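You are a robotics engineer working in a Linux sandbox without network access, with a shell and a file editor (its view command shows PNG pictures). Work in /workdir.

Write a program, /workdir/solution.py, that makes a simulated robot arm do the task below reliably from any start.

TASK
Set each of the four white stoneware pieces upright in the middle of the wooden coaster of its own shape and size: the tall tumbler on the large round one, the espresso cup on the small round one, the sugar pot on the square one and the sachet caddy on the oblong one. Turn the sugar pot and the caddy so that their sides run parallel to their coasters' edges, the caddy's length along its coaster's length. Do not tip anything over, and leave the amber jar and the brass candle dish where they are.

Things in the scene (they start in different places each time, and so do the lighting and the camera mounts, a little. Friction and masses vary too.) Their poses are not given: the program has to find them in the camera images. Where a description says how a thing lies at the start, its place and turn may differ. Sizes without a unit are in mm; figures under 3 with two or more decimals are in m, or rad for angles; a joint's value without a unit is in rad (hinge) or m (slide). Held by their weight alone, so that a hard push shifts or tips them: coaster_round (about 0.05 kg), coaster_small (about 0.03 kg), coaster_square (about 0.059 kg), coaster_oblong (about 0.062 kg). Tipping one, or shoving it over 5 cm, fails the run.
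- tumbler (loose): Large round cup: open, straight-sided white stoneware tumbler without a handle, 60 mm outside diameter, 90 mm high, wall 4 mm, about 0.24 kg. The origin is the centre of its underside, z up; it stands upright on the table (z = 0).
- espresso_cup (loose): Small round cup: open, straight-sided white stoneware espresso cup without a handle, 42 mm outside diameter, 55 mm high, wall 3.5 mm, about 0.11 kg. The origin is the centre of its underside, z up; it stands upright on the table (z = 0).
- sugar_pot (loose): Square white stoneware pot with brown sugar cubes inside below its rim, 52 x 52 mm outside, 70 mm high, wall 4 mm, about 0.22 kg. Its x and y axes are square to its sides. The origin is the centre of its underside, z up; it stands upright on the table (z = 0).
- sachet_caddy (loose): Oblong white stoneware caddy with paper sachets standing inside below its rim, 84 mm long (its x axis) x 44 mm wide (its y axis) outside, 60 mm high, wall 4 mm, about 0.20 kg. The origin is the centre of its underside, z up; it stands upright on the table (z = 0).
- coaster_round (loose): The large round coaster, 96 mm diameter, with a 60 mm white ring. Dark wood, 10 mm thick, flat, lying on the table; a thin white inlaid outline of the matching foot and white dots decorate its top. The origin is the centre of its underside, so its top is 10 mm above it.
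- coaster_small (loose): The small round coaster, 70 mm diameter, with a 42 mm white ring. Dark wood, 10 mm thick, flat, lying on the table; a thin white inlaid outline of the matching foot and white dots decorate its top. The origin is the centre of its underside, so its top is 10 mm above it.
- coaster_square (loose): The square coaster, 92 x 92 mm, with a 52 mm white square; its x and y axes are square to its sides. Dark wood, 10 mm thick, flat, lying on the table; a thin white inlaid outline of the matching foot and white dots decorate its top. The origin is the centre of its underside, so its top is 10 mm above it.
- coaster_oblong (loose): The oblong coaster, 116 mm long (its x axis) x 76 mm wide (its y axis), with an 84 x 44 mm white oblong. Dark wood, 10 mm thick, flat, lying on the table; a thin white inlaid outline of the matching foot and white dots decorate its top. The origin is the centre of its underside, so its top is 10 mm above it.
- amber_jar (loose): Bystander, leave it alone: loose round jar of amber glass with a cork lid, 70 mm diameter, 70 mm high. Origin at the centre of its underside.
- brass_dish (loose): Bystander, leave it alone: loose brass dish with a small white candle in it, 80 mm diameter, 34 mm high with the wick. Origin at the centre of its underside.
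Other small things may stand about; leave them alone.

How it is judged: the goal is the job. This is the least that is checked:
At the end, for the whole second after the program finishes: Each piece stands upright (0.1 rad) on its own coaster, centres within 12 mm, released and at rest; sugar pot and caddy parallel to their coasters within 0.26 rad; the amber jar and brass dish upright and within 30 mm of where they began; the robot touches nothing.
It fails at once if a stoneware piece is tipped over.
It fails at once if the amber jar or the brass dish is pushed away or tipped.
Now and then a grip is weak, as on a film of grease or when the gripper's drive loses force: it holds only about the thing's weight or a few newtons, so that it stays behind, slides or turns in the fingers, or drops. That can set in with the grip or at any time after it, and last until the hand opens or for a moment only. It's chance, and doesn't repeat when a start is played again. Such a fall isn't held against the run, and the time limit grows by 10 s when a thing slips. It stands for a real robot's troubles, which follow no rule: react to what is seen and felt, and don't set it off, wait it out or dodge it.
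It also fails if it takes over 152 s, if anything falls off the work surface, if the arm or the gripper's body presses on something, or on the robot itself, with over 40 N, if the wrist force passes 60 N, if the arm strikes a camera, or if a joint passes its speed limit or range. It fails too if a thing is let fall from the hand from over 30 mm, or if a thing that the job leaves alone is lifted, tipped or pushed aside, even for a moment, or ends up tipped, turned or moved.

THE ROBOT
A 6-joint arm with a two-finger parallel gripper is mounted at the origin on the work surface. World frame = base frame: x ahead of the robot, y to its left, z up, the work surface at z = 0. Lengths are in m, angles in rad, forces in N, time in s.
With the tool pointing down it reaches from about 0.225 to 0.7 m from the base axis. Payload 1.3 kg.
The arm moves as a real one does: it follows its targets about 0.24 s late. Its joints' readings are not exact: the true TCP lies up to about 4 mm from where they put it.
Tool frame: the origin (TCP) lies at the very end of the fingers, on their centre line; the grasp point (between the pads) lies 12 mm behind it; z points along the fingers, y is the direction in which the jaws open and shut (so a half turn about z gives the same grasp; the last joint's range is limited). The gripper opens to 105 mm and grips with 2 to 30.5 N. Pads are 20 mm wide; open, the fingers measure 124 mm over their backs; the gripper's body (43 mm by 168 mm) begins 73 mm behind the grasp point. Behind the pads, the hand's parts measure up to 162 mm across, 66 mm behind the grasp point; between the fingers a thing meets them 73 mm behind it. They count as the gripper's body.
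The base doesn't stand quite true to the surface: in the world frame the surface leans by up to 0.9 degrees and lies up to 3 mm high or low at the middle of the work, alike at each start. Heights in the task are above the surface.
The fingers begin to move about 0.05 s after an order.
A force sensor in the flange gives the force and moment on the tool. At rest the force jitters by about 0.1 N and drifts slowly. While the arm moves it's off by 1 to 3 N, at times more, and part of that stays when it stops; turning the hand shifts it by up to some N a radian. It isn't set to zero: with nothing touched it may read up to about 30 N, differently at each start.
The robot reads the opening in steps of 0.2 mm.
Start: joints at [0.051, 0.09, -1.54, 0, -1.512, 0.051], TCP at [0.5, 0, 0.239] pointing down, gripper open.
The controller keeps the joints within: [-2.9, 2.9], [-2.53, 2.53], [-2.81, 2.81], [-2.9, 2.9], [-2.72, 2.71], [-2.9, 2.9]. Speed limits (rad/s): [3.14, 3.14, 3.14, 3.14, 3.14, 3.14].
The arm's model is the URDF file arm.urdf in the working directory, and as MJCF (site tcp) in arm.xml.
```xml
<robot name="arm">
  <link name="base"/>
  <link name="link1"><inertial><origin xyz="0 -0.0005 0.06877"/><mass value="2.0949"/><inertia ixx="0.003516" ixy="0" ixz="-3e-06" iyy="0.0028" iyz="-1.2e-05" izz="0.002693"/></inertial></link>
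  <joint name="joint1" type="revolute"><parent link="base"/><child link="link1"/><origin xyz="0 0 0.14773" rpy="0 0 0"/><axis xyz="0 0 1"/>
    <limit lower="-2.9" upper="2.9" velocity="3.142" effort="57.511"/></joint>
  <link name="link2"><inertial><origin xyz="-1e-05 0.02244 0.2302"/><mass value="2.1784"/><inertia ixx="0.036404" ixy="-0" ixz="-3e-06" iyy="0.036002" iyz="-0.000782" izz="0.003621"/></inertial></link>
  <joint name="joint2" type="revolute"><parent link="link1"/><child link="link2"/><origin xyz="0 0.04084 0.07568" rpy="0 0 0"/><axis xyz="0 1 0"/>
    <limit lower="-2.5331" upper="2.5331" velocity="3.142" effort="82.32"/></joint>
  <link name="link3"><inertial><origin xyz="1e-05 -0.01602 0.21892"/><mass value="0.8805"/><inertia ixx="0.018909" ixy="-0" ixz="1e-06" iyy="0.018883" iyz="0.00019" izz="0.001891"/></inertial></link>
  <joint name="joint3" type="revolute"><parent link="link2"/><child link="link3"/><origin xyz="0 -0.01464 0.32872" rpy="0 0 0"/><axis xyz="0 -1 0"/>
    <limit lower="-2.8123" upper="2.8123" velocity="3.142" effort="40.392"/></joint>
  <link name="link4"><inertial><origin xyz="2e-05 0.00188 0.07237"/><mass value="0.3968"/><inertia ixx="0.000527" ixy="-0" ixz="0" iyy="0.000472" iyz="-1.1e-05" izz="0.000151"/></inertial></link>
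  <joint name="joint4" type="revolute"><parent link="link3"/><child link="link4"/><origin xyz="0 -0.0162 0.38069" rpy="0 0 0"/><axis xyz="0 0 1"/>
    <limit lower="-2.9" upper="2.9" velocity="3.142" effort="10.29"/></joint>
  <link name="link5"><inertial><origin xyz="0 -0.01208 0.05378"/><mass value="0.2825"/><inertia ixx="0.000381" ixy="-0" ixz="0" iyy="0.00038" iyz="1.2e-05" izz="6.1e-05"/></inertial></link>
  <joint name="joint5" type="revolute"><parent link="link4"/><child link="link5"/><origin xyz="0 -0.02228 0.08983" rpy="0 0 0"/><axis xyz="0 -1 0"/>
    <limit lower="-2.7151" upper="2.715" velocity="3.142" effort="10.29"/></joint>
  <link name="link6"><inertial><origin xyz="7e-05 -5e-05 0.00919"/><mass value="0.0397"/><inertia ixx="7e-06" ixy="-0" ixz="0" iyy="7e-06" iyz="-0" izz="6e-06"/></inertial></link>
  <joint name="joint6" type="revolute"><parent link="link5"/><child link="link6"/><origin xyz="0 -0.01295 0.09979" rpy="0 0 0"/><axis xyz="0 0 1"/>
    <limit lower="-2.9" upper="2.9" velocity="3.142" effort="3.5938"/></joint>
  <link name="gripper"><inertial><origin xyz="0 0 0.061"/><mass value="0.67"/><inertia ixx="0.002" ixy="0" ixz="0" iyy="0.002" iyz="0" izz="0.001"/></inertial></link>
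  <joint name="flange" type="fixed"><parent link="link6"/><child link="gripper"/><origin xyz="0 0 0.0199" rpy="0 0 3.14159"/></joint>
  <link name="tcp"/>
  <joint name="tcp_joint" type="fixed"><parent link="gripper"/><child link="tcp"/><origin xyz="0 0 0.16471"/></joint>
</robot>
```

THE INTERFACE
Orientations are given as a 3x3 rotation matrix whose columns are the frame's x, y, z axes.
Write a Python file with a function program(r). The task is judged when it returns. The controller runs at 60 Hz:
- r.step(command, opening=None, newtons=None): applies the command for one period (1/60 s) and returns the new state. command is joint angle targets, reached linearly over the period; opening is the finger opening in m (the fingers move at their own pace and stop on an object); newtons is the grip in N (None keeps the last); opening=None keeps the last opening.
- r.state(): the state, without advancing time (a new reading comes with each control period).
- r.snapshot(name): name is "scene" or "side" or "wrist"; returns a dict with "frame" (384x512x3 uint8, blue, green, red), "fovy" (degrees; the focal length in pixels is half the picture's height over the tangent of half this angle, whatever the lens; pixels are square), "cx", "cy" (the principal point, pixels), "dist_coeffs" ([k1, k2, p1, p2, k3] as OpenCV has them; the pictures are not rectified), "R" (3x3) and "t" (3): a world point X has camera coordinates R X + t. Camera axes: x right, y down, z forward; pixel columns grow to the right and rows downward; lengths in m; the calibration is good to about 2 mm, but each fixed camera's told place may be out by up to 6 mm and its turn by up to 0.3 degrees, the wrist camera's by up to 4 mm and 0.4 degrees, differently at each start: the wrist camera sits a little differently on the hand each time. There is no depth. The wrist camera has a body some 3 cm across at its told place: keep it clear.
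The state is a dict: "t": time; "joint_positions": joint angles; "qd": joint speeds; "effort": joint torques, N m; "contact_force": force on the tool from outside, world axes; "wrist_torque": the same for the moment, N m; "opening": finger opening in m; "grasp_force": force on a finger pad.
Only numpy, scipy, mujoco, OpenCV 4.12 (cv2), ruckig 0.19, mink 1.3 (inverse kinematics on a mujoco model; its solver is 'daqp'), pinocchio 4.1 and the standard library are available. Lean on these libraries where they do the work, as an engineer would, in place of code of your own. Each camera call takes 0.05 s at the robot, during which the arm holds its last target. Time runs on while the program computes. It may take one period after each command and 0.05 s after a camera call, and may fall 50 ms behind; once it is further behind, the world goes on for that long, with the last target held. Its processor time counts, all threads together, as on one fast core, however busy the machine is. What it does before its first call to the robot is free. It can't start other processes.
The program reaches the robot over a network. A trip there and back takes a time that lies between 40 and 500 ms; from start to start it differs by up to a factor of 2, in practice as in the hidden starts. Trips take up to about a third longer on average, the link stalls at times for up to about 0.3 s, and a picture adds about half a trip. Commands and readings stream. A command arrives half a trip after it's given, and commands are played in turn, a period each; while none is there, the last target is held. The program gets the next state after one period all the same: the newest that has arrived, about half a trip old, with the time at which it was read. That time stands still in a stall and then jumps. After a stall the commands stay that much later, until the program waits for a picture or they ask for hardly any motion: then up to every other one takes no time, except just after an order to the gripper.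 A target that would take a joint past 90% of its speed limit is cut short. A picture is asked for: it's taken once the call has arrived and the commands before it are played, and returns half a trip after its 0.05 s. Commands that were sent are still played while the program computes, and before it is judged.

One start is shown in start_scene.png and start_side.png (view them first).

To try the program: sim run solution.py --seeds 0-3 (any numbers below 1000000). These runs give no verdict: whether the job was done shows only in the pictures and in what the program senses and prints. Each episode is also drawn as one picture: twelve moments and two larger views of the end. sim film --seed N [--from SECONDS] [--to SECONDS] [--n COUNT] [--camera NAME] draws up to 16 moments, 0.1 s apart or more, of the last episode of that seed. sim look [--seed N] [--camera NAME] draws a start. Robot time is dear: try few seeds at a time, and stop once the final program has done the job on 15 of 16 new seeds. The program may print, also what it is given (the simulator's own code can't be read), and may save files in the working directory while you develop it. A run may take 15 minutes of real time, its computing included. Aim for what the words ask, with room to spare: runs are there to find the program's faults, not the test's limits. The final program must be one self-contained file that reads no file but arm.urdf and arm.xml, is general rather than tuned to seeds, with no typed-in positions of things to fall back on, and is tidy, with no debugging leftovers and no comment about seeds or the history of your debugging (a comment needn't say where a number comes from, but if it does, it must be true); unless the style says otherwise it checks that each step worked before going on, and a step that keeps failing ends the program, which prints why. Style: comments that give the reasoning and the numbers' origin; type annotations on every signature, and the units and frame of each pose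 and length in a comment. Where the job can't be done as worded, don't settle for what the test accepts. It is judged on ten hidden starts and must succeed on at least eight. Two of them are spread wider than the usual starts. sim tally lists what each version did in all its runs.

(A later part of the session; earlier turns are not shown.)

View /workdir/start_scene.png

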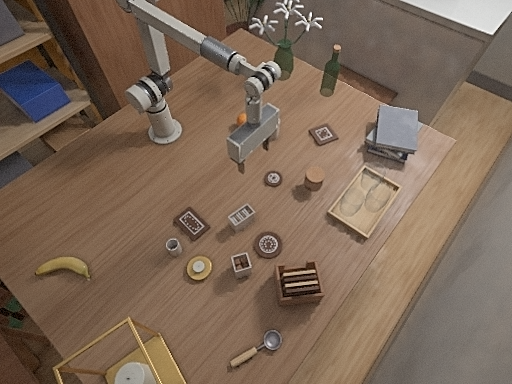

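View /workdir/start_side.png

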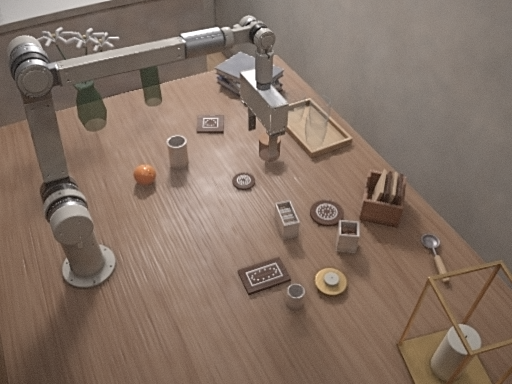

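def sample(channel: Array, pixels: Array) -> Array:
    """The channel at a 2-D array of pixel positions; 0 outside the picture."""
    return cv2.remap(channel, pixels.astype(np.float32), None, cv2.INTER_LINEAR)


@dataclass
class Marks:
    """Where points of a thing's outline were found in one view."""

    view: View
    points: Array   # [m, thing's frame]
    pixels: Array   # where each was found
    normals: Array  # unit vectors across the outline, in the picture
    weights: Array  # 0 to 1: how plain the outline is there

    def errors(self, transform: Array, extrinsic: Array | None = None) -> Array:
        """Misfits across the outline [pixels] with the thing at transform (to base frame)."""
        expected = self.view.project(apply(transform, self.points), extrinsic)
        return ((expected - self.pixels) * self.normals).sum(axis=1)

    def residuals(self, transform: Array, extrinsic: Array | None = None) -> Array:
        """Weighted misfits, flattened beyond about a pixel so that strays pull little."""
        errors = self.errors(transform, extrinsic)
        return self.weights * errors / (1 + (errors / 0.8) ** 2) ** 0.35


def trace(view: View, clear: Array, thing: Thing, pose: Pose, reach: float) -> Marks:
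    """Seek the thing's outlines within reach [m] of where pose puts them.

    Only points where the mask `clear` is set are kept.
    """
    transform = matrix(pose)
    pitch, gap = 0.00025, 4  # profiles are read every 0.25 mm and differenced over +-1 mm
    span = round(reach / pitch)

    def seek(points: Array, normals: Array, channel: Array, contrast: float,
             edges: dict[int, int]) -> tuple[Array, ...]:
        """edges maps each edge's place [pitches outward] to the sign of its step."""
        middle = span + max(edges) + gap
        offsets = np.arange(-middle, middle + 1)[:, None] * pitch
        rays = view.project(apply(transform, points[:, None] + normals[:, None] * offsets))
        profile = sample(channel, rays)
        steps = profile[:, 2 * gap:] - profile[:, :-2 * gap]
        steps /= np.abs(steps) + contrast  # two fair edges shall beat a single strong one
        response = sum(sign * steps[:, max(edges) + place:][:, :2 * span + 1]
                       for place, sign in edges.items())
        best = response.argmax(axis=1)
        pixels = rays[np.arange(len(points)), best + middle - span]
        ahead = view.project(apply(transform, points + np.cross([0, 0, pitch], normals)))
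        tangents = ahead - rays[:, middle]
        across = tangents[:, ::-1] * [1, -1] / np.linalg.norm(tangents, axis=1, keepdims=True)
        weights = np.clip(response.max(axis=1) / (0.3 * len(edges)), 0, 1)
        weights *= (best > 0) & (best < 2 * span)
        shown = sample(clear, pixels[:, None])[:, 0] > 0.99
        return points[shown], pixels[shown], across[shown], weights[shown]

    half = round(thing.band_width / 2 / pitch)
    centre_line = thing.band.inset(thing.band_width / 2).samples(thing.height, 0.85)
    found = [seek(*centre_line, view.blue, 40, {-half: 1, half: -1})]
    if thing in COASTERS:
        # The dark wood's outer edge still shows when a piece covers the inlay. Where the
        # coaster's side faces the camera, that edge is the lower one.
        points, normals = thing.body.samples(thing.height, 0.85)
        eye = np.linalg.inv(view.extrinsic @ transform)[:3, 3]
        points[((eye - points) * normals).sum(axis=1) > 0, 2] = 0
        found.append(seek(points, normals, view.yellowness, 0.03, {0: 1}))
    return Marks(view, *(np.concatenate(column) for column in zip(*found)))


# How far a fit may stray from its first guess: x, y, z [m], two leans and yaw [rad].
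UPRIGHT = np.array([0.01, 0.01, 0.003, 1e-4, 1e-4, 0.1])
RESTING = np.array([0.01, 0.01, 3e-4, 1e-4, 1e-4, 0.1])
FREE = np.array([0.01, 0.01, 0.01, 0.15, 0.15, 0.1])
# True fits score over 0.9; fits to other things' lines mostly under 0.7.
GOOD_FIT = 0.78
FEWEST_MARKS = 32  # half an outline


@dataclass
class Fit:
    """A thing's pose [base frame], its marks, and the share of them that bear it out."""

    pose: Pose
    marks: list[Marks]
    quality: float

    @property
    def count(self) -> int:
        """How many marks were in sight."""
        return sum(len(marks.points) for marks in self.marks)

    @property
    def good(self) -> bool:
        """Whether the thing was really seen."""
        return self.quality > GOOD_FIT and self.count >= FEWEST_MARKS


def fit(sights: Sequence[tuple[View, Array]], thing: Thing, guess: Pose, spread: Array) -> Fit:
    """Fit the thing's outlines in views, each given with its mask of unhidden pixels."""
    top = along_axis(guess, thing.height)  # the band is what is seen, so lean about the top

    def moved(change: Array) -> Pose:
        return along_axis(top + change * spread, -thing.height)

    def residuals(change: Array, traced: list[Marks]) -> Array:
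        transform = matrix(moved(change))
        return np.concatenate([change] + [marks.residuals(transform) for marks in traced])

    change = np.zeros(6)
    for reach in (0.008, 0.004, 0.002):
        traced = [trace(view, clear, thing, moved(change), reach) for view, clear in sights]
        change = optimize.leastsq(residuals, change, (traced,), ftol=1e-3, epsfcn=1e-8,
                                  full_output=True)[0]
    pose = moved(change)
    support = []
    for marks in traced:
        # A mark bears the fit out if it is within about 0.7 pixels and 0.5 mm combined.
        depth = apply(marks.view.extrinsic, pose[:3])[2] - thing.height
        tolerance = np.hypot(0.7, 0.0005 * marks.view.intrinsic[0, 0] / depth)
        errors = marks.errors(matrix(pose)) / tolerance
        support.extend(marks.weights * np.exp(-errors ** 2 / 2))
    return Fit(pose, traced, float(np.mean(support)) if support else 0.0)


def fuse(views: Sequence[View], channels: Iterable[Array], plane: Array) -> Array:
    """The views' mean on the map's cells in a plane; what lies in the plane stays sharp."""
    total = sum(view.rectify(channel * view.clear, plane) for view, channel in zip(views, channels))
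    return total / (sum(view.rectify(view.clear, plane) for view in views) + 0.3)


def kernel_cells(radius: float) -> Array:
    """Cell centres [m] of a filter kernel that holds a circle of radius [m] with room round it."""
    count = int(radius / CELL) + 5
    return np.stack(np.meshgrid(*[np.arange(-count, count + 1) * CELL] * 2, indexing="ij"), axis=-1)


def correlate(image: Array, kernel: Array) -> Array:
    """The kernel's response centred on each cell."""
    return cv2.filter2D(image, -1, kernel.astype(np.float32), borderType=cv2.BORDER_CONSTANT)


def peak(score: Array) -> tuple[int, int]:
    """The cell with the highest score."""
    return np.unravel_index(score.argmax(), score.shape)


# --------------------------------------------------------------------------- the scene

class Scene:
    """What is known of the table and of the things on it [base frame]."""

    STRANGER_HEIGHT = 0.15  # [m] assumed for whatever is not one of the task's things
    # A foot resting on a coaster's edge leans by at least 10 mm in 84 mm, or 0.12 rad.
    LEANING = 0.08

    def __init__(self) -> None:
        self.poses: dict[Thing, Pose] = {}
        self.correction = np.eye(4)  # told camera frame to true camera frame
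        self.surface = np.zeros(6)   # the table's pose under the base axis
        self.stranger_distance = np.zeros(CELLS.shape[:2])  # [m] from each cell

    def plane(self, height: float) -> Array:
        """The 4x4 transform of the plane at height [m] above the table."""
        return matrix(along_axis(self.surface, height))

    def standing(self, xy: Array, yaw: float, height: float = 0.0) -> Pose:
        """The pose of a thing upright at xy [m], its underside height [m] above the table."""
        z = apply(self.plane(height), np.r_[xy, 0])[2]
        return np.r_[xy, z, self.surface[3:5], yaw]

    def lean(self, pose: Pose) -> float:
        """The angle [rad] by which the pose leans from the table's normal."""
        return float(np.linalg.norm(pose[3:5] - self.surface[3:5]))

    def unhidden(self, view: View, thing: Thing) -> tuple[View, Array]:
        """The view with a mask of the pixels in which no other piece can hide the thing."""
        clear = view.clear.copy()
        if thing in COASTERS:
            for other in (*PIECES, JAR):
                view.blank(clear, apply(matrix(self.poses[other]), other.hull(0.002)))
        return view, clear

    def guesses(self, views: Sequence[View], thing: Thing, allowed: Array,
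                lift: float = 0.0) -> list[Pose]:
        """Poses on allowed cells, lift [m] above the table, where the band matches best."""
        ridges = fuse(views, (view.ridges for view in views), self.plane(thing.height + lift))
        line = thing.band.inset(thing.band_width / 2)
        yaws = np.arange(0, line.period or 0.1, np.pi / 24)
        scores = []
        for yaw in yaws:
            distance = line.distance(kernel_cells(line.radius), pose_at(0, 0, 0, yaw))
            on, near = (np.exp(-(distance / width) ** 2 / 2) for width in (0.002, 0.005))
            scores.append(correlate(ridges, on / on.sum() - near / near.sum()))
        score = np.where(allowed, np.max(scores, axis=0), -1)
        poses = []
        for _ in range(3):
            cell = peak(score)
            yaw = yaws[np.argmax([layer[cell] for layer in scores])]
            poses.append(self.standing(CELLS[cell], yaw, lift))
            score[np.linalg.norm(CELLS - CELLS[cell], axis=-1) < 0.02] = -1
        return poses

    def vacant(self, poses: dict[Thing, Pose]) -> Array:
        """The cells on which no other thing can be centred, given those at poses, are False."""
        vacant = np.ones(CELLS.shape[:2], bool)
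        for thing, pose in poses.items():
            vacant &= thing.body.distance(CELLS, pose) > 0.015
        return vacant

    def survey(self, views: Sequence[View]) -> list[Thing]:
        """Find everything in the views and calibrate on it; returns what was not found."""
        self.poses = {}
        sightings: list[tuple[Thing, Marks]] = []
        # Coasters come first: the small one's ring could pass for the espresso cup's rim.
        for thing in COASTERS + PIECES:
            for guess in self.guesses(views, thing, self.vacant(self.poses)):
                # View by view, since they disagree by millimetres until calibrated.
                fits = [fit([(view, view.clear)], thing, guess, UPRIGHT) for view in views
                        if len(trace(view, view.clear, thing, guess, 0.002).points) >= FEWEST_MARKS]
                good = [each for each in fits if each.good]
                if good and 2 * len(good) >= len(fits):
                    self.poses[thing] = max(good, key=lambda each: each.count).pose
                    sightings += [(thing, each.marks[0]) for each in good]
                    break
        missing = [thing for thing in COASTERS + PIECES if thing not in self.poses]
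        if missing:
            return missing
        self.calibrate(sightings)
        for view in views:
            view.extrinsic = self.correction @ view.told
        missing = self.find_bystanders(views)
        self.map_strangers(views)
        return missing

    def calibrate(self, sightings: Sequence[tuple[Thing, Marks]]) -> None:
        """Adjust the camera's mount, the table's plane and all poses to all marks at once."""
        things, first = list(self.poses), dict(self.poses)
        # Scales of the unknowns [m, rad]; the mount's and the table's are the task's bounds.
        mount_scale = np.array([0.004] * 3 + [0.007] * 3)
        surface_scale = np.array([0.01, 0.016, 0.016])
        thing_scale = np.array([0.02, 0.02, 0.2])

        def adopt(unknowns: Array) -> None:
            self.correction = matrix(unknowns[:6] * mount_scale)
            self.surface = np.r_[0, 0, unknowns[6:9] * surface_scale, 0]
            for thing, change in zip(things, unknowns[9:].reshape(-1, 3) * thing_scale):
                pose = first[thing]
                self.poses[thing] = self.standing(pose[:2] + change[:2], pose[5] + change[2])

        def residuals(unknowns: Array) -> Array:
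            adopt(unknowns)
            transforms = {thing: matrix(pose) for thing, pose in self.poses.items()}
            return np.concatenate([unknowns] + [
                marks.residuals(transforms[thing], self.correction @ marks.view.told)
                for thing, marks in sightings])

        adopt(optimize.leastsq(residuals, np.zeros(9 + 3 * len(things)), ftol=1e-4, epsfcn=1e-8,
                               full_output=True)[0])

    def find_bystanders(self, views: Sequence[View]) -> list[Thing]:
        """Find the dish and the jar as circles of their size and stuff; returns those missed."""
        def brass(view: View) -> Array:
            return (view.yellowness > 0.1).astype(np.float32)

        def cork(view: View) -> Array:
            # Cork can have the table's very colour, but it is speckled where wood is streaked.
            speckle = cv2.cornerMinEigenVal(view.logs[..., 1].copy(), 5)
            speckled = speckle > 2 * np.median(speckle[::4, ::4])
            return (speckled & (np.abs(view.warmth - 0.2) < 0.3)).astype(np.float32)

        missing = []
        # The dish's brass rim lies about a centimetre up; the candle makes up its height.
        for thing, height, stuff in ((DISH, 0.01, brass), (JAR, JAR.height, cork)):
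            plane = self.plane(height)
            cells = kernel_cells(thing.body.radius)
            distance = thing.body.distance(cells, np.zeros(6))
            ring = np.exp(-(distance / 0.002) ** 2 / 2)
            # Edge directions as doubled angles: an edge's sign drops out, and the straight
            # grain sums to nothing round a circle.
            doubled = 2 * np.arctan2(cells[..., 1], cells[..., 0])
            roundness, cover = np.zeros(CELLS.shape[:2]), 0.3
            for view in views:
                logs, clear = view.rectify(view.logs, plane), view.rectify(view.clear, plane)
                dx, dy = cv2.Sobel(logs, -1, 0, 1), cv2.Sobel(logs, -1, 1, 0)
                xx, yy, xy = (cv2.transform(product, np.ones((1, 3)))
                              for product in (dx * dx, dy * dy, dx * dy))
                weight = clear / (xx + yy + 0.1)  # steps under some 5 % count for little
                roundness = roundness + (xx - yy + 2j * xy) * weight
                cover = cover + clear
            roundness = (roundness / cover).astype(np.complex64)
            score = (correlate(roundness.real.copy(), ring * np.cos(doubled))
                     + correlate(roundness.imag.copy(), ring * np.sin(doubled))) / ring.sum()
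            disc = distance < -0.004
            score *= correlate(fuse(views, map(stuff, views), plane), disc / disc.sum())
            score *= self.vacant(self.poses)
            cell = peak(score)
            if score[cell] > 0.12:
                self.poses[thing] = self.standing(CELLS[cell], 0.0)
            else:
                missing.append(thing)
            #DBG print(thing.name, CELLS[cell], score[cell], score[np.linalg.norm(CELLS-CELLS[cell],axis=-1)>0.03].max())
        return missing

    def map_strangers(self, views: Sequence[View]) -> None:
        """Mark as taken every cell that no view shows as bare table or as a known thing."""
        free = np.zeros(CELLS.shape[:2], bool)
        for view in views:
            # Bare table keeps within these colour ratios, in glare and in shadow.
            odd = ((np.abs(view.yellowness) > 0.04) | (np.abs(view.warmth) > 0.22)).astype(np.float32)
            for thing, pose in self.poses.items():
                view.blank(odd, apply(matrix(pose), thing.hull(0.008)))
            free |= view.rectify((1 - odd) * view.clear, self.plane(0.015)) > 0.5
        taken = ndimage.binary_opening(~free, np.ones((3, 3)))
        self.stranger_distance = ndimage.distance_transform_edt(~taken) * CELL

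    def refit(self, views: Sequence[View], thing: Thing) -> bool:
        """Update the pose of a thing that stands upright about where it is expected."""
        sights = [self.unhidden(view, thing) for view in views]
        pose = self.poses[thing]
        if thing in PIECES:
            trial = fit(sights, thing, pose, FREE)
            if not trial.good or self.lean(trial.pose) > self.LEANING:
                return False
            pose = self.seated(trial.pose, thing)
        result = fit(sights, thing, pose, RESTING)
        if result.good:
            self.poses[thing] = result.pose
        return result.good

    def seated(self, pose: Pose, piece: Thing) -> Pose:
        """The upright pose under the same rim, on the coaster there or else on the table."""
        rim = along_axis(pose, piece.height)
        height = max((coaster.height for coaster in COASTERS
                      if coaster.body.distance(rim[:2], self.poses[coaster]) < 0), default=0.0)
        return along_axis(self.standing(rim[:2], rim[5], height + piece.height), -piece.height)

    def refind(self, views: Sequence[View], piece: Thing) -> bool:
        """Search the views for a piece that may have moved or may lean on a coaster's edge."""
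        sights = [(view, view.clear) for view in views]
        others = {thing: pose for thing, pose in self.poses.items()
                  if thing is not piece and thing not in COASTERS}
        for guess in self.guesses(views, piece, self.vacant(others), lift=0.005):
            result = fit(sights, piece, guess, FREE)
            result = fit(sights, piece, result.pose, FREE)
            if result.good:
                leaning = self.lean(result.pose) > self.LEANING
                self.poses[piece] = result.pose if leaning else self.seated(result.pose, piece)
                return True
        return False

    def misplacement(self, piece: Thing) -> tuple[float, float, float]:
        """The piece's distance [m] from its coaster's middle, its turn and its lean [rad]."""
        pose, goal = self.poses[piece], self.poses[COASTER_OF[piece]]
        offset = apply(np.linalg.inv(matrix(goal)), pose[:3])[:2]
        turn = wrap(pose[5] - goal[5], piece.body.period)
        return float(np.linalg.norm(offset)), abs(turn), self.lean(pose)

    def clearance(self, points: Array, moving: Thing) -> Array:
        """Distance [m] from points [m, base frame] to the nearest thing but `moving`.

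        Passing over a thing counts as the height by which it is cleared.
        """
        def gap(sideways: Array, top: float) -> Array:
            return np.maximum(sideways, points[..., 2] - top)

        index = np.moveaxis((points[..., :2] - CELLS[0, 0]) / CELL, -1, 0)
        gaps = [gap(ndimage.map_coordinates(self.stranger_distance, index, order=1),
                    self.STRANGER_HEIGHT)]
        for thing, pose in self.poses.items():
            if thing is not moving:
                gaps.append(gap(thing.body.distance(points[..., :2], pose), pose[2] + thing.height))
        return np.min(gaps, axis=0)

    def route(self, piece: Thing, start: Array, goal: Array) -> Array:
        """Points xy [m] from start to goal that keep the carried piece away from other things.

        Other coasters are avoided where that is cheap, as a piece could fall on an edge.
        """
        cells = CELLS[::2, ::2]
        radius = max(piece.body.radius, piece.body.half[1] + FINGER_THICKNESS)
        dish_top = self.poses[DISH][2] + DISH.height
        tall = self.stranger_distance[::2, ::2]
        cost = np.ones(cells.shape[:2])
        for thing, pose in self.poses.items():
            distance = thing.body.distance(cells, pose)
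            if thing in COASTERS:
                cost += 3 * (distance < piece.body.radius) * (thing is not COASTER_OF[piece])
            elif thing is not piece:
                tall = np.minimum(tall, distance)
        cost += 40 * np.clip(1 - (tall - radius) / 0.03, 0, 2) ** 3  # rises within 30 mm
        span = np.linalg.norm(cells, axis=-1)
        cost += 1000 * ((span < REACH[0]) | (span > REACH[1]))

        rows, cols = cost.shape
        node = np.arange(cost.size).reshape(rows, cols)
        tails, heads, lengths = [], [], []
        for di, dj in ((0, 1), (1, 0), (1, 1), (1, -1), (1, 2), (1, -2), (2, 1), (2, -1)):
            tail = node[:rows - di, max(0, -dj):cols - max(0, dj)].ravel()
            tails.append(tail)
            heads.append(tail + di * cols + dj)
            lengths.append(np.hypot(di, dj) * (cost.flat[tail] + cost.flat[heads[-1]]))
        graph = sparse.csr_matrix((np.concatenate(lengths),
                                   (np.concatenate(tails), np.concatenate(heads))),
                                  shape=(cost.size, cost.size))
        first, last = (np.linalg.norm(cells - end, axis=-1).argmin() for end in (start, goal))
        towards_goal = sparse.csgraph.dijkstra(graph, False, last, True)[1]
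        nodes = [first]
        while nodes[-1] != last:
            nodes.append(towards_goal[nodes[-1]])
        return smooth(np.vstack([start, cells.reshape(-1, 2)[nodes[1:-1]], goal]), 1.5)


def smooth(path: Array, width: float) -> Array:
    """The path with its corners rounded over about width points and its ends kept."""
    pad = int(4 * width) + 1
    mirrored = np.pad(path, ((pad, pad), (0, 0)), "reflect", reflect_type="odd")
    return ndimage.gaussian_filter1d(mirrored, width, axis=0)[pad:-pad]


# ----------------------------------------------------------------------------- the arm

class Arm:
    """Hand motions, the gripper and the wrist camera."""

    PERIOD = 1 / 60
    # The arm trails its targets by 0.24 s; after twice that it has all but stopped.
    SETTLING = 0.45
    # [rad/s] for the last and the first joint, well under their limit of 3.14.
    WRIST_RATE, BASE_RATE = 2.0, 1.3
    HAND_TO_TOOL = np.diag([1.0, -1.0, -1.0, 1.0])

    def __init__(self, robot: Any) -> None:
        self.robot = robot
        self.joints = mink.Configuration(mujoco.MjModel.from_xml_path("arm.xml"))
        self.task = mink.FrameTask("tcp", "site", position_cost=1.0, orientation_cost=0.3)
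        self.limits = [mink.ConfigurationLimit(self.joints.model)]
        self.state = robot.state()
        shot = robot.snapshot("wrist")
        self.joints.update(np.array(self.state["joint_positions"]))
        hand = self.joints.get_transform_frame_to_world("tcp", "site").as_matrix() @ self.HAND_TO_TOOL
        self.pose = vector(hand, 0.0)  # the hand's latest target [base frame]
        self.mount = told_extrinsic(shot) @ hand  # hand frame to camera frame, as told
        self.first_view = View(shot, self.mount, self.state["opening"])

    def step(self, opening: float | None = None, newtons: float | None = None) -> None:
        """Send the present joint targets for one period."""
        self.state = self.robot.step(self.joints.q, opening=opening, newtons=newtons)

    def aim(self, pose: Pose) -> None:
        """Move the joint targets to a hand pose [base frame] close to the last one."""
        self.task.set_target(mink.SE3.from_matrix(matrix(pose) @ self.HAND_TO_TOOL))
        for _ in range(2):
            velocity = mink.solve_ik(self.joints, [self.task], 1.0, "daqp", 1e-6, limits=self.limits)
            self.joints.integrate_inplace(velocity, 1.0)
        if np.abs(self.task.compute_error(self.joints)).max() > 0.002:
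            raise Failure(f"the hand cannot reach {np.round(pose[:3], 3)}")
        self.pose = pose

    def follow(self, waypoints: Sequence[Pose], speed: float,
               alarm: Callable[[], bool] = lambda: False) -> bool:
        """Lead the hand through poses [base frame] at up to speed [m/s].

        Brakes and returns False if the alarm goes off. Does not wait for the arm to arrive.
        """
        path = np.vstack([self.pose, *waypoints])
        change = np.diff(path, axis=0)
        swing = np.diff(np.arctan2(path[:, 1], path[:, 0]))
        # Progress is counted in seconds at full speed, whichever motion is the slowest.
        durations = np.max([np.linalg.norm(change[:, :3], axis=1) / speed,
                            np.linalg.norm(change[:, 3:5], axis=1) / 0.6,
                            np.abs(change[:, 5] - swing) / self.WRIST_RATE,
                            np.abs(swing) / self.BASE_RATE], axis=0)
        marks = np.r_[0, np.cumsum(durations + 1e-6)]
        even = np.linspace(0, marks[-1], int(marks[-1] / self.PERIOD) + 2)
        path = smooth(np.array([np.interp(even, marks, column) for column in path.T]).T, 3)

        generator, request, result = Ruckig(1, self.PERIOD), InputParameter(1), OutputParameter(1)
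        request.target_position = [marks[-1]]
        # Full speed within half a second: gentle enough not to rock a piece in the fingers.
        request.max_velocity, request.max_acceleration, request.max_jerk = [1.0], [3.0], [20.0]
        alarmed, status = False, Result.Working
        while status == Result.Working:
            status = generator.update(request, result)
            result.pass_to_input(request)
            self.aim(np.array([np.interp(result.new_position[0], even, column) for column in path.T]))
            self.step()
            if not alarmed and alarm():
                alarmed = True
                request.control_interface = ControlInterface.Velocity
        return not alarmed

    def travel(self, goal: Pose, speed: float) -> None:
        """Swing round the base to goal [base frame], so as not to cut in close to it."""
        path = np.linspace(self.pose, goal, 30)
        spans = np.linspace(np.hypot(*self.pose[:2]), np.hypot(*goal[:2]), 30)
        angles = np.linspace(bearing(self.pose), bearing(goal), 30)
        path[:, :2] = spans[:, None] * np.c_[np.cos(angles), np.sin(angles)]
        self.follow(path[1:], speed)

    def hold(self, seconds: float) -> list[dict[str, Any]]:
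        """Keep still; returns the states read meanwhile."""
        states = []
        for _ in range(round(seconds / self.PERIOD)):
            self.step()
            states.append(self.state)
        return states

    def wait(self, done: Callable[[], bool], seconds: float) -> bool:
        """Keep still until done() or for at most seconds; returns done()."""
        for _ in range(round(seconds / self.PERIOD)):
            if done():
                return True
            self.step()
        return done()

    def settle(self) -> None:
        """Wait until the readings, which come late, show the arm at its target."""
        self.wait(lambda: np.abs(self.state["joint_positions"] - self.joints.q).max() < 0.0008, 1.5)

    def force(self) -> Array:
        """The force on the tool [N, base axes], averaged over 0.15 s at rest."""
        return np.mean([state["contact_force"] for state in self.hold(0.15)], axis=0)

    def open(self, opening: float) -> None:
        """Open the fingers to opening [m] and see that they got there."""
        self.step(opening=opening)
        if not self.wait(lambda: self.state["opening"] > opening - 0.003, 4.0):
            raise Failure("the fingers do not open")

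    def look(self) -> View:
        """A picture from the wrist camera once the arm has come to rest."""
        self.hold(self.SETTLING)
        shot = self.robot.snapshot("wrist")
        self.step()
        return View(shot, self.mount, self.state["opening"])


# ----------------------------------------------------------------------------- the job

@dataclass
class Grasp:
    """How to move a piece; yaws in rad, base frame."""

    turn: float       # the hand's yaw less the piece's, while it is held
    pick_yaw: float   # the hand's yaw on taking the piece
    place_yaw: float  # the hand's yaw on setting it down
    width: float      # the piece's size between the jaws [m]

    @property
    def opening(self) -> float:
        """The opening [m] for coming and going: 11 mm spare on each side."""
        return min(self.width + 0.022, MAX_OPENING)


class Job:
    """The task, step by step."""

    TIME_LIMIT, SLIP_BONUS = 152.0, 10.0  # [s], from the task
    ATTEMPTS = 5
    HOVER = 0.145  # TCP above the table [m]: 45 mm over the tumbler on its coaster
    # The fingertips go this far below the rim [m]. The piece hangs with its centre of mass
    # below the pads, and the hand's body stays higher than any of the task's things.
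    DEPTH = 0.024
    # Heights of a carried piece's underside [m]; the lowest that clears everything is used.
    # At the first, a piece that slips out falls only a short way, yet is free of the fingers
    # before it lands even on a coaster, so it cannot be dragged over.
    CARRY_HEIGHTS = (0.04, 0.055, 0.09, 0.12, 0.17)
    # Holds several times the heaviest piece's 2.4 N, yet lets it slide before it presses hard.
    GRIP = 12.0
    TRAVEL_SPEED, CARRY_SPEED, VERTICAL_SPEED = 0.5, 0.22, 0.13  # [m/s]
    # A piece counts as placed within this offset [m], turn and lean [rad]: a third of the
    # offset and the turn that the task allows.
    PLACED = (0.004, 0.085, Scene.LEANING)

    def __init__(self, robot: Any) -> None:
        self.arm = Arm(robot)
        self.scene = Scene()
        self.deadline = self.TIME_LIMIT

    def run(self) -> None:
        """Move pieces until each has been seen in its place."""
        self.survey()
        attempts = dict.fromkeys(PIECES, 0)
        while todo := [piece for piece in PIECES if not self.placed(piece)]:
            # The lowest pieces first, but touching up a piece on its coaster comes last.
            piece = min(todo, key=lambda each: self.scene.misplacement(each)[0] < 0.01)
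            attempts[piece] += 1
            if attempts[piece] > self.ATTEMPTS:
                raise Failure(f"the {piece.name} is not in place after {self.ATTEMPTS} tries")
            if self.arm.state["t"] > self.deadline - 15:
                raise Failure(f"no time is left to move the {piece.name}")
            try:
                self.move(piece)
            except Setback as setback:
                print(f"{self.arm.state['t']:.1f} s: the {piece.name} {setback}")
                self.withdraw()
                self.search(piece)
            else:
                self.withdraw()
                self.inspect(piece)
                offset, turn, _ = self.scene.misplacement(piece)
                print(f"{self.arm.state['t']:.1f} s: the {piece.name} stands "
                      f"{offset * 1000:.1f} mm and {turn:.3f} rad from its place")

    def placed(self, piece: Thing) -> bool:
        """Whether the piece was last seen in its place."""
        return bool(np.all(np.less(self.scene.misplacement(piece), self.PLACED)))

    def look(self) -> View:
        """A picture from where the hand is, with the camera's calibration applied."""
        view = self.arm.look()
        view.extrinsic = self.scene.correction @ view.told
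        return view

    def survey(self) -> None:
        """Photograph the table ahead of the arm and find everything on it."""
        def station(angle: float, span: float, z: float, tilt: float, twist: float) -> Pose:
            """The hand span [m] out at a bearing and z [m] up, tilted outward and twisted [rad]."""
            c, s = np.cos(angle), np.sin(angle)
            return np.array([span * c, span * s, z, tilt * s, -tilt * c, angle + twist])

        # Tilted by 0.24 rad the camera looks straight down and sees some 0.75 m across, so
        # neighbouring pictures overlap. Those with the hand turned a quarter either way tell
        # an error in the camera's mount from a shift of the things.
        first = [station(-0.15, 0.55, 0.27, 0, -1.4),
                 *(station(angle, 0.50, 0.36, 0.24, 0) for angle in np.linspace(-0.8, 0.8, 5)),
                 station(0.15, 0.55, 0.27, 0, 1.4)]
        second = [station(angle, 0.47, 0.42, 0.15, 0) for angle in np.linspace(1.0, -1.0, 6)]
        views = [self.arm.first_view]
        for stations in (first, second):
            for pose in stations:
                self.arm.travel(pose, self.TRAVEL_SPEED)
                views.append(self.look())
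            missing = self.scene.survey(views)
            if not missing:
                return
        raise Failure("cannot find the " + ", the ".join(thing.name for thing in missing))

    def hover(self, xy: Array, yaw: float) -> Pose:
        """The hand's pose above xy [m, base frame], clear of everything."""
        return self.scene.standing(xy, yaw, self.HOVER)

    def withdraw(self) -> None:
        """Raise the empty hand clear of everything."""
        hand = self.arm.pose
        above = self.hover(hand[:2], hand[5])
        if hand[2] < above[2] - 0.001:
            # Along the fingers until they are past the rim, in case the hand leans.
            free = along_axis(hand, min(self.DEPTH + 0.01, above[2] - hand[2]))
            self.arm.follow([free, self.hover(free[:2], hand[5])], 1.5 * self.VERTICAL_SPEED)

    def inspect(self, piece: Thing) -> None:
        """Measure the piece below the hand, and its coaster if that is in sight."""
        views = [self.look()]
        if self.scene.refit(views, piece):
            self.scene.refit(views, COASTER_OF[piece])
        else:
            self.search(piece)

    def search(self, piece: Thing) -> None:
        """Find a piece near its last known place, and measure the coasters round it anew."""
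        self.arm.step(opening=MAX_OPENING)
        centre = self.scene.poses[piece]
        for height, yaw in ((0.2, self.arm.pose[5]), (0.28, bearing(centre))):
            # Two pictures 10 cm apart give the rim's height and lean.
            aside = 0.05 * np.array([-np.sin(yaw), np.cos(yaw)])
            places = sorted((centre[:2] - aside, centre[:2] + aside),
                            key=lambda xy: np.linalg.norm(xy - self.arm.pose[:2]))
            views = []
            for xy in places:
                within_reach = xy * min(1, 0.69 / np.hypot(*xy))
                self.arm.travel(self.scene.standing(within_reach, yaw, height), self.TRAVEL_SPEED)
                views.append(self.look())
            if self.scene.refind(views, piece):
                for coaster in COASTERS:
                    if np.linalg.norm((self.scene.poses[coaster] - centre)[:2]) < 0.15:
                        self.scene.refit(views, coaster)
                return
        raise Failure(f"cannot find the {piece.name} standing; it may have fallen over")

    def hand_pose(self, piece: Thing, pose: Pose, yaw: float) -> Pose:
        """The hand, at yaw [rad], on a piece at pose [base frame]."""
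        return np.r_[along_axis(pose, piece.height - self.DEPTH)[:5], yaw]

    def target(self, piece: Thing) -> Pose:
        """The piece's pose in the middle of its coaster [base frame]."""
        coaster = COASTER_OF[piece]
        return along_axis(self.scene.poses[coaster], coaster.height)

    def choose_grasp(self, piece: Thing) -> Grasp:
        """The hand's yaws that leave it the most room at both ends, with little turning."""
        start, goal = self.scene.poses[piece], self.target(piece)
        period = piece.body.period
        camera = np.linalg.inv(self.arm.mount)[:3, 3]
        upper = np.vstack([
            lattice((-BODY_HALF_X, BODY_HALF_X), np.linspace(-BODY_HALF_Y, BODY_HALF_Y, 9), [CARRIAGE_Z]),
            camera + lattice((-0.015, 0.015), (-0.015, 0.015), [-0.015])])

        def options(pose: Pose, turn: float, opening: float) -> list[tuple[float, float]]:
            """Each yaw the last joint can give the hand at pose, with its cost in lack of room."""
            backs = opening / 2 + FINGER_THICKNESS
            points = np.vstack([upper, lattice((-FINGER_HALF_WIDTH, 0, FINGER_HALF_WIDTH),
                                               (-backs, backs), [0])])
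            costs = []
            for yaw in pose[5] + turn + np.arange(-3 * np.pi, 3 * np.pi, period or np.pi / 12):
                if abs(yaw - bearing(pose)) < 2.5:
                    placed = apply(matrix(self.hand_pose(piece, pose, yaw)), points)
                    room = self.scene.clearance(placed, piece).min()
                    # Glass may go unseen, so the hand had best not jut out beyond the reach.
                    jut = max(0.0, np.hypot(*placed[:, :2].T).max() - REACH[1])
                    costs.append((yaw, 20 * max(0.0, 1 - room / 0.02) ** 2 + 30 * jut))
            return costs

        grasps = []
        # The caddy is taken across its width unless only the other way leaves room.
        for turn, extra in ((0.0, 0.0), (np.pi / 2, 6.0))[:2 if period == np.pi else 1]:
            grasp = Grasp(turn, 0.0, 0.0, 2 * piece.body.half[0 if turn else 1])
            places = options(goal, turn, grasp.opening)
            for pick, pick_cost in options(start, turn, grasp.opening):
                for place, place_cost in places:
                    turning = 0.5 * abs(place - pick) + 0.3 * abs(pick - self.arm.pose[5])
                    winding = 0.2 * (abs(pick - bearing(start)) + abs(place - bearing(goal)))
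                    grasps.append((extra + pick_cost + place_cost + turning + winding,
                                   Grasp(turn, pick, place, grasp.width)))
        return min(grasps, key=lambda each: each[0])[1]

    def plan_carry(self, piece: Thing, grasp: Grasp, hand: Pose) -> list[Pose]:
        """Hand poses [base frame] from above the piece to above its coaster, as low as is safe."""
        points = self.scene.route(piece, hand[:2], self.target(piece)[:2])
        # The turn is made in mid-route, leaving the piece as it stands where room is tightest.
        share = np.clip(np.linspace(-0.2, 1.2, len(points)), 0, 1)
        yaws = hand[5] + (grasp.place_yaw - hand[5]) * share
        backs = grasp.width / 2 + FINGER_THICKNESS
        foot = apply(matrix(pose_at(0, 0, self.DEPTH - piece.height, -grasp.turn)),
                     piece.body.samples(0.0)[0])
        load = np.vstack([foot, lattice((-FINGER_HALF_WIDTH, FINGER_HALF_WIDTH), (-backs, backs), [0])])
        for height in self.CARRY_HEIGHTS:
            path = [self.scene.standing(xy, yaw, height + piece.height - self.DEPTH)
                    for xy, yaw in zip(points, yaws)]
            swept = np.array([apply(matrix(pose), load) for pose in path])
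            if self.scene.clearance(swept, piece).min() > 0.012:
                break
        return path

    def move(self, piece: Thing) -> None:
        """Take the piece and set it on its coaster; leaves the hand open round it."""
        grasp = self.choose_grasp(piece)
        self.arm.step(opening=grasp.opening, newtons=self.GRIP)
        expected = self.scene.poses[piece]
        self.arm.travel(self.hover(along_axis(expected, piece.height)[:2], grasp.pick_yaw),
                        self.TRAVEL_SPEED)
        # A leaning piece has just been measured in two pictures, which one cannot better.
        if self.scene.lean(expected) < Scene.LEANING and not self.scene.refit([self.look()], piece):
            raise Setback("is not where it was last seen")
        start = self.scene.poses[piece]
        yaw = grasp.pick_yaw + wrap(start[5] + grasp.turn - grasp.pick_yaw, piece.body.period)
        hand = self.hand_pose(piece, start, yaw)
        path = self.plan_carry(piece, grasp, hand)

        self.grip(hand, grasp)
        # The piece in the hand frame.
        taken = pose_at(0, 0, self.DEPTH - piece.height, -grasp.turn)
        self.carry(piece, grasp, [at_height(hand, hand[2] + 0.015), path[0]], self.VERTICAL_SPEED)
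        held = self.measure_held(piece, grasp, taken)
        if abs(held[2] - taken[2]) > 0.006 or np.linalg.norm(held[3:5]) > 0.12:
            # Opening the hand may cure a weak grip, and here the ground is known to be free.
            self.deadline += self.SLIP_BONUS
            self.set_down(piece, grasp, held, self.scene.seated(start, piece))
            raise Setback("slid in the fingers and was put back")
        self.carry(piece, grasp, path[1:], self.CARRY_SPEED)
        self.set_down(piece, grasp, self.measure_held(piece, grasp, held), self.target(piece))

    def grip(self, hand: Pose, grasp: Grasp) -> None:
        """Bring the hand down to a pose [base frame] and close it on the piece there."""
        arm = self.arm
        arm.open(grasp.opening)
        resting = arm.force()

        def struck() -> bool:
            # Motion alone puts the sensor off by up to 3 N, at times more.
            return np.linalg.norm(arm.state["contact_force"] - resting) > 8

        if not arm.follow([along_axis(hand, self.DEPTH + 0.015), hand], self.VERTICAL_SPEED, struck):
            raise Setback("was in the fingers' way")
        arm.hold(0.25)
        # The order goes past the piece, so that its loss shows as the fingers closing further.
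        arm.step(opening=grasp.width - 0.016, newtons=self.GRIP)
        arm.wait(lambda: arm.state["opening"] < grasp.width + 0.003, 2.5)
        arm.hold(0.25)
        if abs(arm.state["opening"] - grasp.width) > 0.003:
            arm.open(grasp.opening)
            raise Setback("was not gripped squarely")

    def lost(self, grasp: Grasp) -> bool:
        """Whether the fingers have closed further than the piece would let them."""
        return self.arm.state["opening"] < grasp.width - 0.005

    def note_loss(self, piece: Thing, hand: Pose) -> Setback:
        """Record that the piece left the hand at a pose [base frame]."""
        self.deadline += self.SLIP_BONUS
        self.scene.poses[piece] = self.scene.standing(hand[:2], hand[5])
        return Setback("slipped out of the fingers")

    def carry(self, piece: Thing, grasp: Grasp, path: Sequence[Pose], speed: float) -> None:
        """Lead the hand through poses [base frame], stopping if the piece is lost."""
        where: list[Pose] = []

        def dropped() -> bool:
            if self.lost(grasp):
                where.append(self.arm.reading())
            return bool(where)

        if not self.arm.follow(path, speed, dropped):
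            raise self.note_loss(piece, where[0])

    def measure_held(self, piece: Thing, grasp: Grasp, expected: Pose) -> Pose:
        """The piece's pose in the hand frame, from its rim in the wrist camera."""
        view = self.look()
        if self.lost(grasp):
            raise self.note_loss(piece, self.arm.pose)
        best = None
        for slide in np.arange(0, self.DEPTH + 0.001, 0.008):
            guess = vector(view.hand @ matrix(along_axis(expected, -slide)), 0.0)
            result = fit([(view, view.clear)], piece, guess, FREE)
            if best is None or result.quality > best.quality:
                best = result
            if best.quality > 0.9:
                break
        #DBG print("held", piece.name, round(best.quality, 2), best.count, np.round((vector(np.linalg.inv(view.hand) @ matrix(best.pose), expected[5]) - expected) * 1000, 1))
        if not best.good:
            return expected  # the fingers feel it, and set_down() feels for the ground
        held = vector(np.linalg.inv(view.hand) @ matrix(best.pose), expected[5])
        if np.linalg.norm(held[3:5]) < 0.05:
            # So slight a lean is within the error of one picture; the pads hold it square.
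            rim = along_axis(held, piece.height)
            held = along_axis(np.r_[rim[:3], 0, 0, rim[5]], -piece.height)
        if not piece.body.period:
            held[5] = expected[5]
        return held

    def set_down(self, piece: Thing, grasp: Grasp, held: Pose, goal: Pose) -> None:
        """Stand the piece (at held in the hand frame) at goal [base frame] and let go of it."""
        arm = self.arm
        yaw = arm.pose[5] + held[5]
        goal = np.r_[goal[:5], yaw + wrap(goal[5] - yaw, piece.body.period)]
        hand = vector(matrix(goal) @ np.linalg.inv(matrix(held)), arm.pose[5])
        hanging = arm.force()[2]
        self.carry(piece, grasp, [along_axis(hand, 0.012), along_axis(hand, 0.001)], 0.08)
        # The readings come too late to stop a steady descent gently, so go on in small steps.
        for _ in range(8):
            self.carry(piece, grasp, [along_axis(arm.pose, -0.0012)], 0.02)
            arm.settle()
            support = arm.force()[2] - hanging
            #DBG print("  support", round(support, 2), round((arm.pose[2] - hand[2]) * 1000, 1), arm.state["t"])
            if self.lost(grasp):
                raise self.note_loss(piece, arm.pose)
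            if support > 1.5:
                break
        self.scene.poses[piece] = goal
        arm.open(grasp.opening)


def program(r: Any) -> None:
    """Do the job, or say why it cannot be done."""
    job = Job(r)
    try:
        job.run()
        print("All four pieces stand on their coasters.")
    except Failure as failure:
        print(f"Stopped: {failure}.")
    job.arm.settle()
E
python - <<'E'
s=open('/workdir/solution.py').read()
s=s.replace('''    def step(self, opening: float | None = None''','''    def reading(self) -> Pose:
        """The hand's pose [base frame] by the latest joint readings."""
        joints = mink.Configuration(self.joints.model, np.array(self.state["joint_positions"]))
        tool = joints.get_transform_frame_to_world("tcp", "site").as_matrix()
        return vector(tool @ self.HAND_TO_TOOL, 0.0)

    def step(self, opening: float | None = None''')
s=s.replace('''        hand = self.joints.get_transform_frame_to_world("tcp", "site").as_matrix() @ self.HAND_TO_TOOL
        self.pose = vector(hand, 0.0)  # the hand's latest target [base frame]
        self.mount = told_extrinsic(shot) @ hand  #''','''        self.pose = self.reading()  # the hand's latest target [base frame]
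        self.mount = told_extrinsic(shot) @ matrix(self.pose)  #''')
s=s.replace("        dish_top = self.poses[DISH][2] + DISH.height\n","")
open('/workdir/dev/src.py','w').write(s)
E
cat > dev/build.sh <<'E'
#!/bin/sh
# src.py -> solution.py (no debug lines) and dev/dbg.py (debug lines + recorder)
cd /workdir
grep -v '#DBG' dev/src.py > solution.py
{ sed 's/#DBG //' dev/src.py; cat dev/rec.py; } > dev/dbg.py
E
cat > dev/rec.py <<'E'

import pickle as _pk, time as _tm
_program = program
class _Rec:
    def __init__(s, r): s.r=r; s.log=[]; s.shots=[]
    def state(s): return s.r.state()
    def step(s, c, opening=None, newtons=None):
        st=s.r.step(c, opening=opening, newtons=newtons); s.log.append((np.array(c),opening,newtons,st)); return st
    def snapshot(s, n):
        x=s.r.snapshot(n); x['i']=len(s.log); x['name']=n; s.shots.append(x); return x
def program(r):
    R=_Rec(r); name=f'data/r{int(_tm.time()*1000)%100000000}.pkl'; print(name)
    try: _program(R)
    finally: _pk.dump((R.shots,R.log),open(name,'wb'))
E
sh dev/build.sh
cat > dev/t4.py <<'E'
import sys,pickle,glob,time; sys.path.insert(0,'dev')
from dbg import *
np.set_printoptions(precision=4,suppress=True,linewidth=170)
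M=np.eye(4); M[:3,:3]=[[0.001,-0.9588,-0.2841],[1,0.0008,0.0008],[-0.0006,-0.2841,0.9588]]; M[:3,3]=[0.0754,0.0191,-0.146]; M=np.linalg.inv(M)@Arm.HAND_TO_TOOL
out=[]
for k,f in enumerate(sorted(glob.glob(sys.argv[1]))):
    v,l=pickle.load(open(f,'rb')); t0=time.time(); V=[View(x,M,0.105) for x in v if x['name']=='wrist'][:8]; t1=time.time()
    S=Scene(); print(f,[m.name for m in S.survey(V)],round(t1-t0,2),round(time.time()-t1,2)); print(vector(S.correction,0)*1000,S.surface*1000)
    im=np.dstack([fuse(V,[np.exp(v.logs[...,c]) for v in V],S.plane(0.01)) for c in range(3)])*1.15
    im[S.stranger_distance==0]*=[1,0.5,0.5]; im=cv2.resize(np.clip(im,0,255).astype(np.uint8),None,fx=2,fy=2)
    px=lambda p:((p[...,:2]-CELLS[0,0])/CELL*2+.5)[...,::-1].round().astype(np.int32)
    for th,p in S.poses.items(): cv2.polylines(im,[cv2.convexHull(px(apply(matrix(p),th.body.samples(0)[0])))],True,(0,255,0))
    J=Job.__new__(Job); J.scene=S; J.arm=Arm.__new__(Arm); J.arm.mount=M; J.arm.pose=pose_at(.5,0,.2,0)
    for pc in PIECES:
        t0=time.time(); g=J.choose_grasp(pc); t1=time.time(); h=J.hand_pose(pc,S.poses[pc],g.pick_yaw); path=np.array(J.plan_carry(pc,g,h))
        print(pc.name,np.array([g.turn,g.pick_yaw,g.place_yaw]),'height',round(path[0][2]-S.standing(path[0][:2],0)[2]-pc.height+J.DEPTH,3),'len',np.linalg.norm(np.diff(path[:,:2],axis=0),axis=1).sum().round(2),round(t1-t0,2),round(time.time()-t1,2))
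        cv2.polylines(im,[px(path)],False,(0,0,255))
        for p in (path[0],path[-1]): cv2.polylines(im,[px(apply(matrix(p),lattice([0],[-.084,.084],[0])))],False,(0,255,255))
        S.poses[pc]=J.target(pc); J.arm.pose=path[-1]
    out.append(im[::-1,::-1])
while len(out)%2: out.append(out[0]*0)
cv2.imwrite('/tmp/f.png',np.vstack([np.hstack(out[i:i+2]) for i in range(0,min(len(out),8),2)]))
E
python dev/t4.py 'data/d*.pkl'
```

View /tmp/f.png

```text
data/d5917424.pkl ['oblong coaster', 'square coaster', 'round coaster'] 0.2 4.92
[0. 0. 0. 0. 0. 0.] [0. 0. 0. 0. 0. 0.]
espresso cup [0.     0.0006 0.2618] height 0.17 len 0.32 0.03 0.17
Traceback (most recent call last):
  File "/workdir/dev/t4.py", line 15, in <module>
    t0=time.time(); g=J.choose_grasp(pc); t1=time.time(); h=J.hand_pose(pc,S.poses[pc],g.pick_yaw); path=np.array(J.plan_carry(pc,g,h))
                      ~~~~~~~~~~~~~~^^^^
  File "/workdir/dev/dbg.py", line 964, in choose_grasp
    start, goal = self.scene.poses[piece], self.target(piece)
                                           ~~~~~~~~~~~^^^^^^^
  File "/workdir/dev/dbg.py", line 960, in target
    return along_axis(self.scene.poses[coaster], coaster.height)
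                      ~~~~~~~~~~~~~~~~^^^^^^^^^
KeyError: Thing(name='oblong coaster', body=Outline(length=0.116, width=0.076), height=0.01, band=Outline(length=0.084, width=0.044), band_width=0.003)
```

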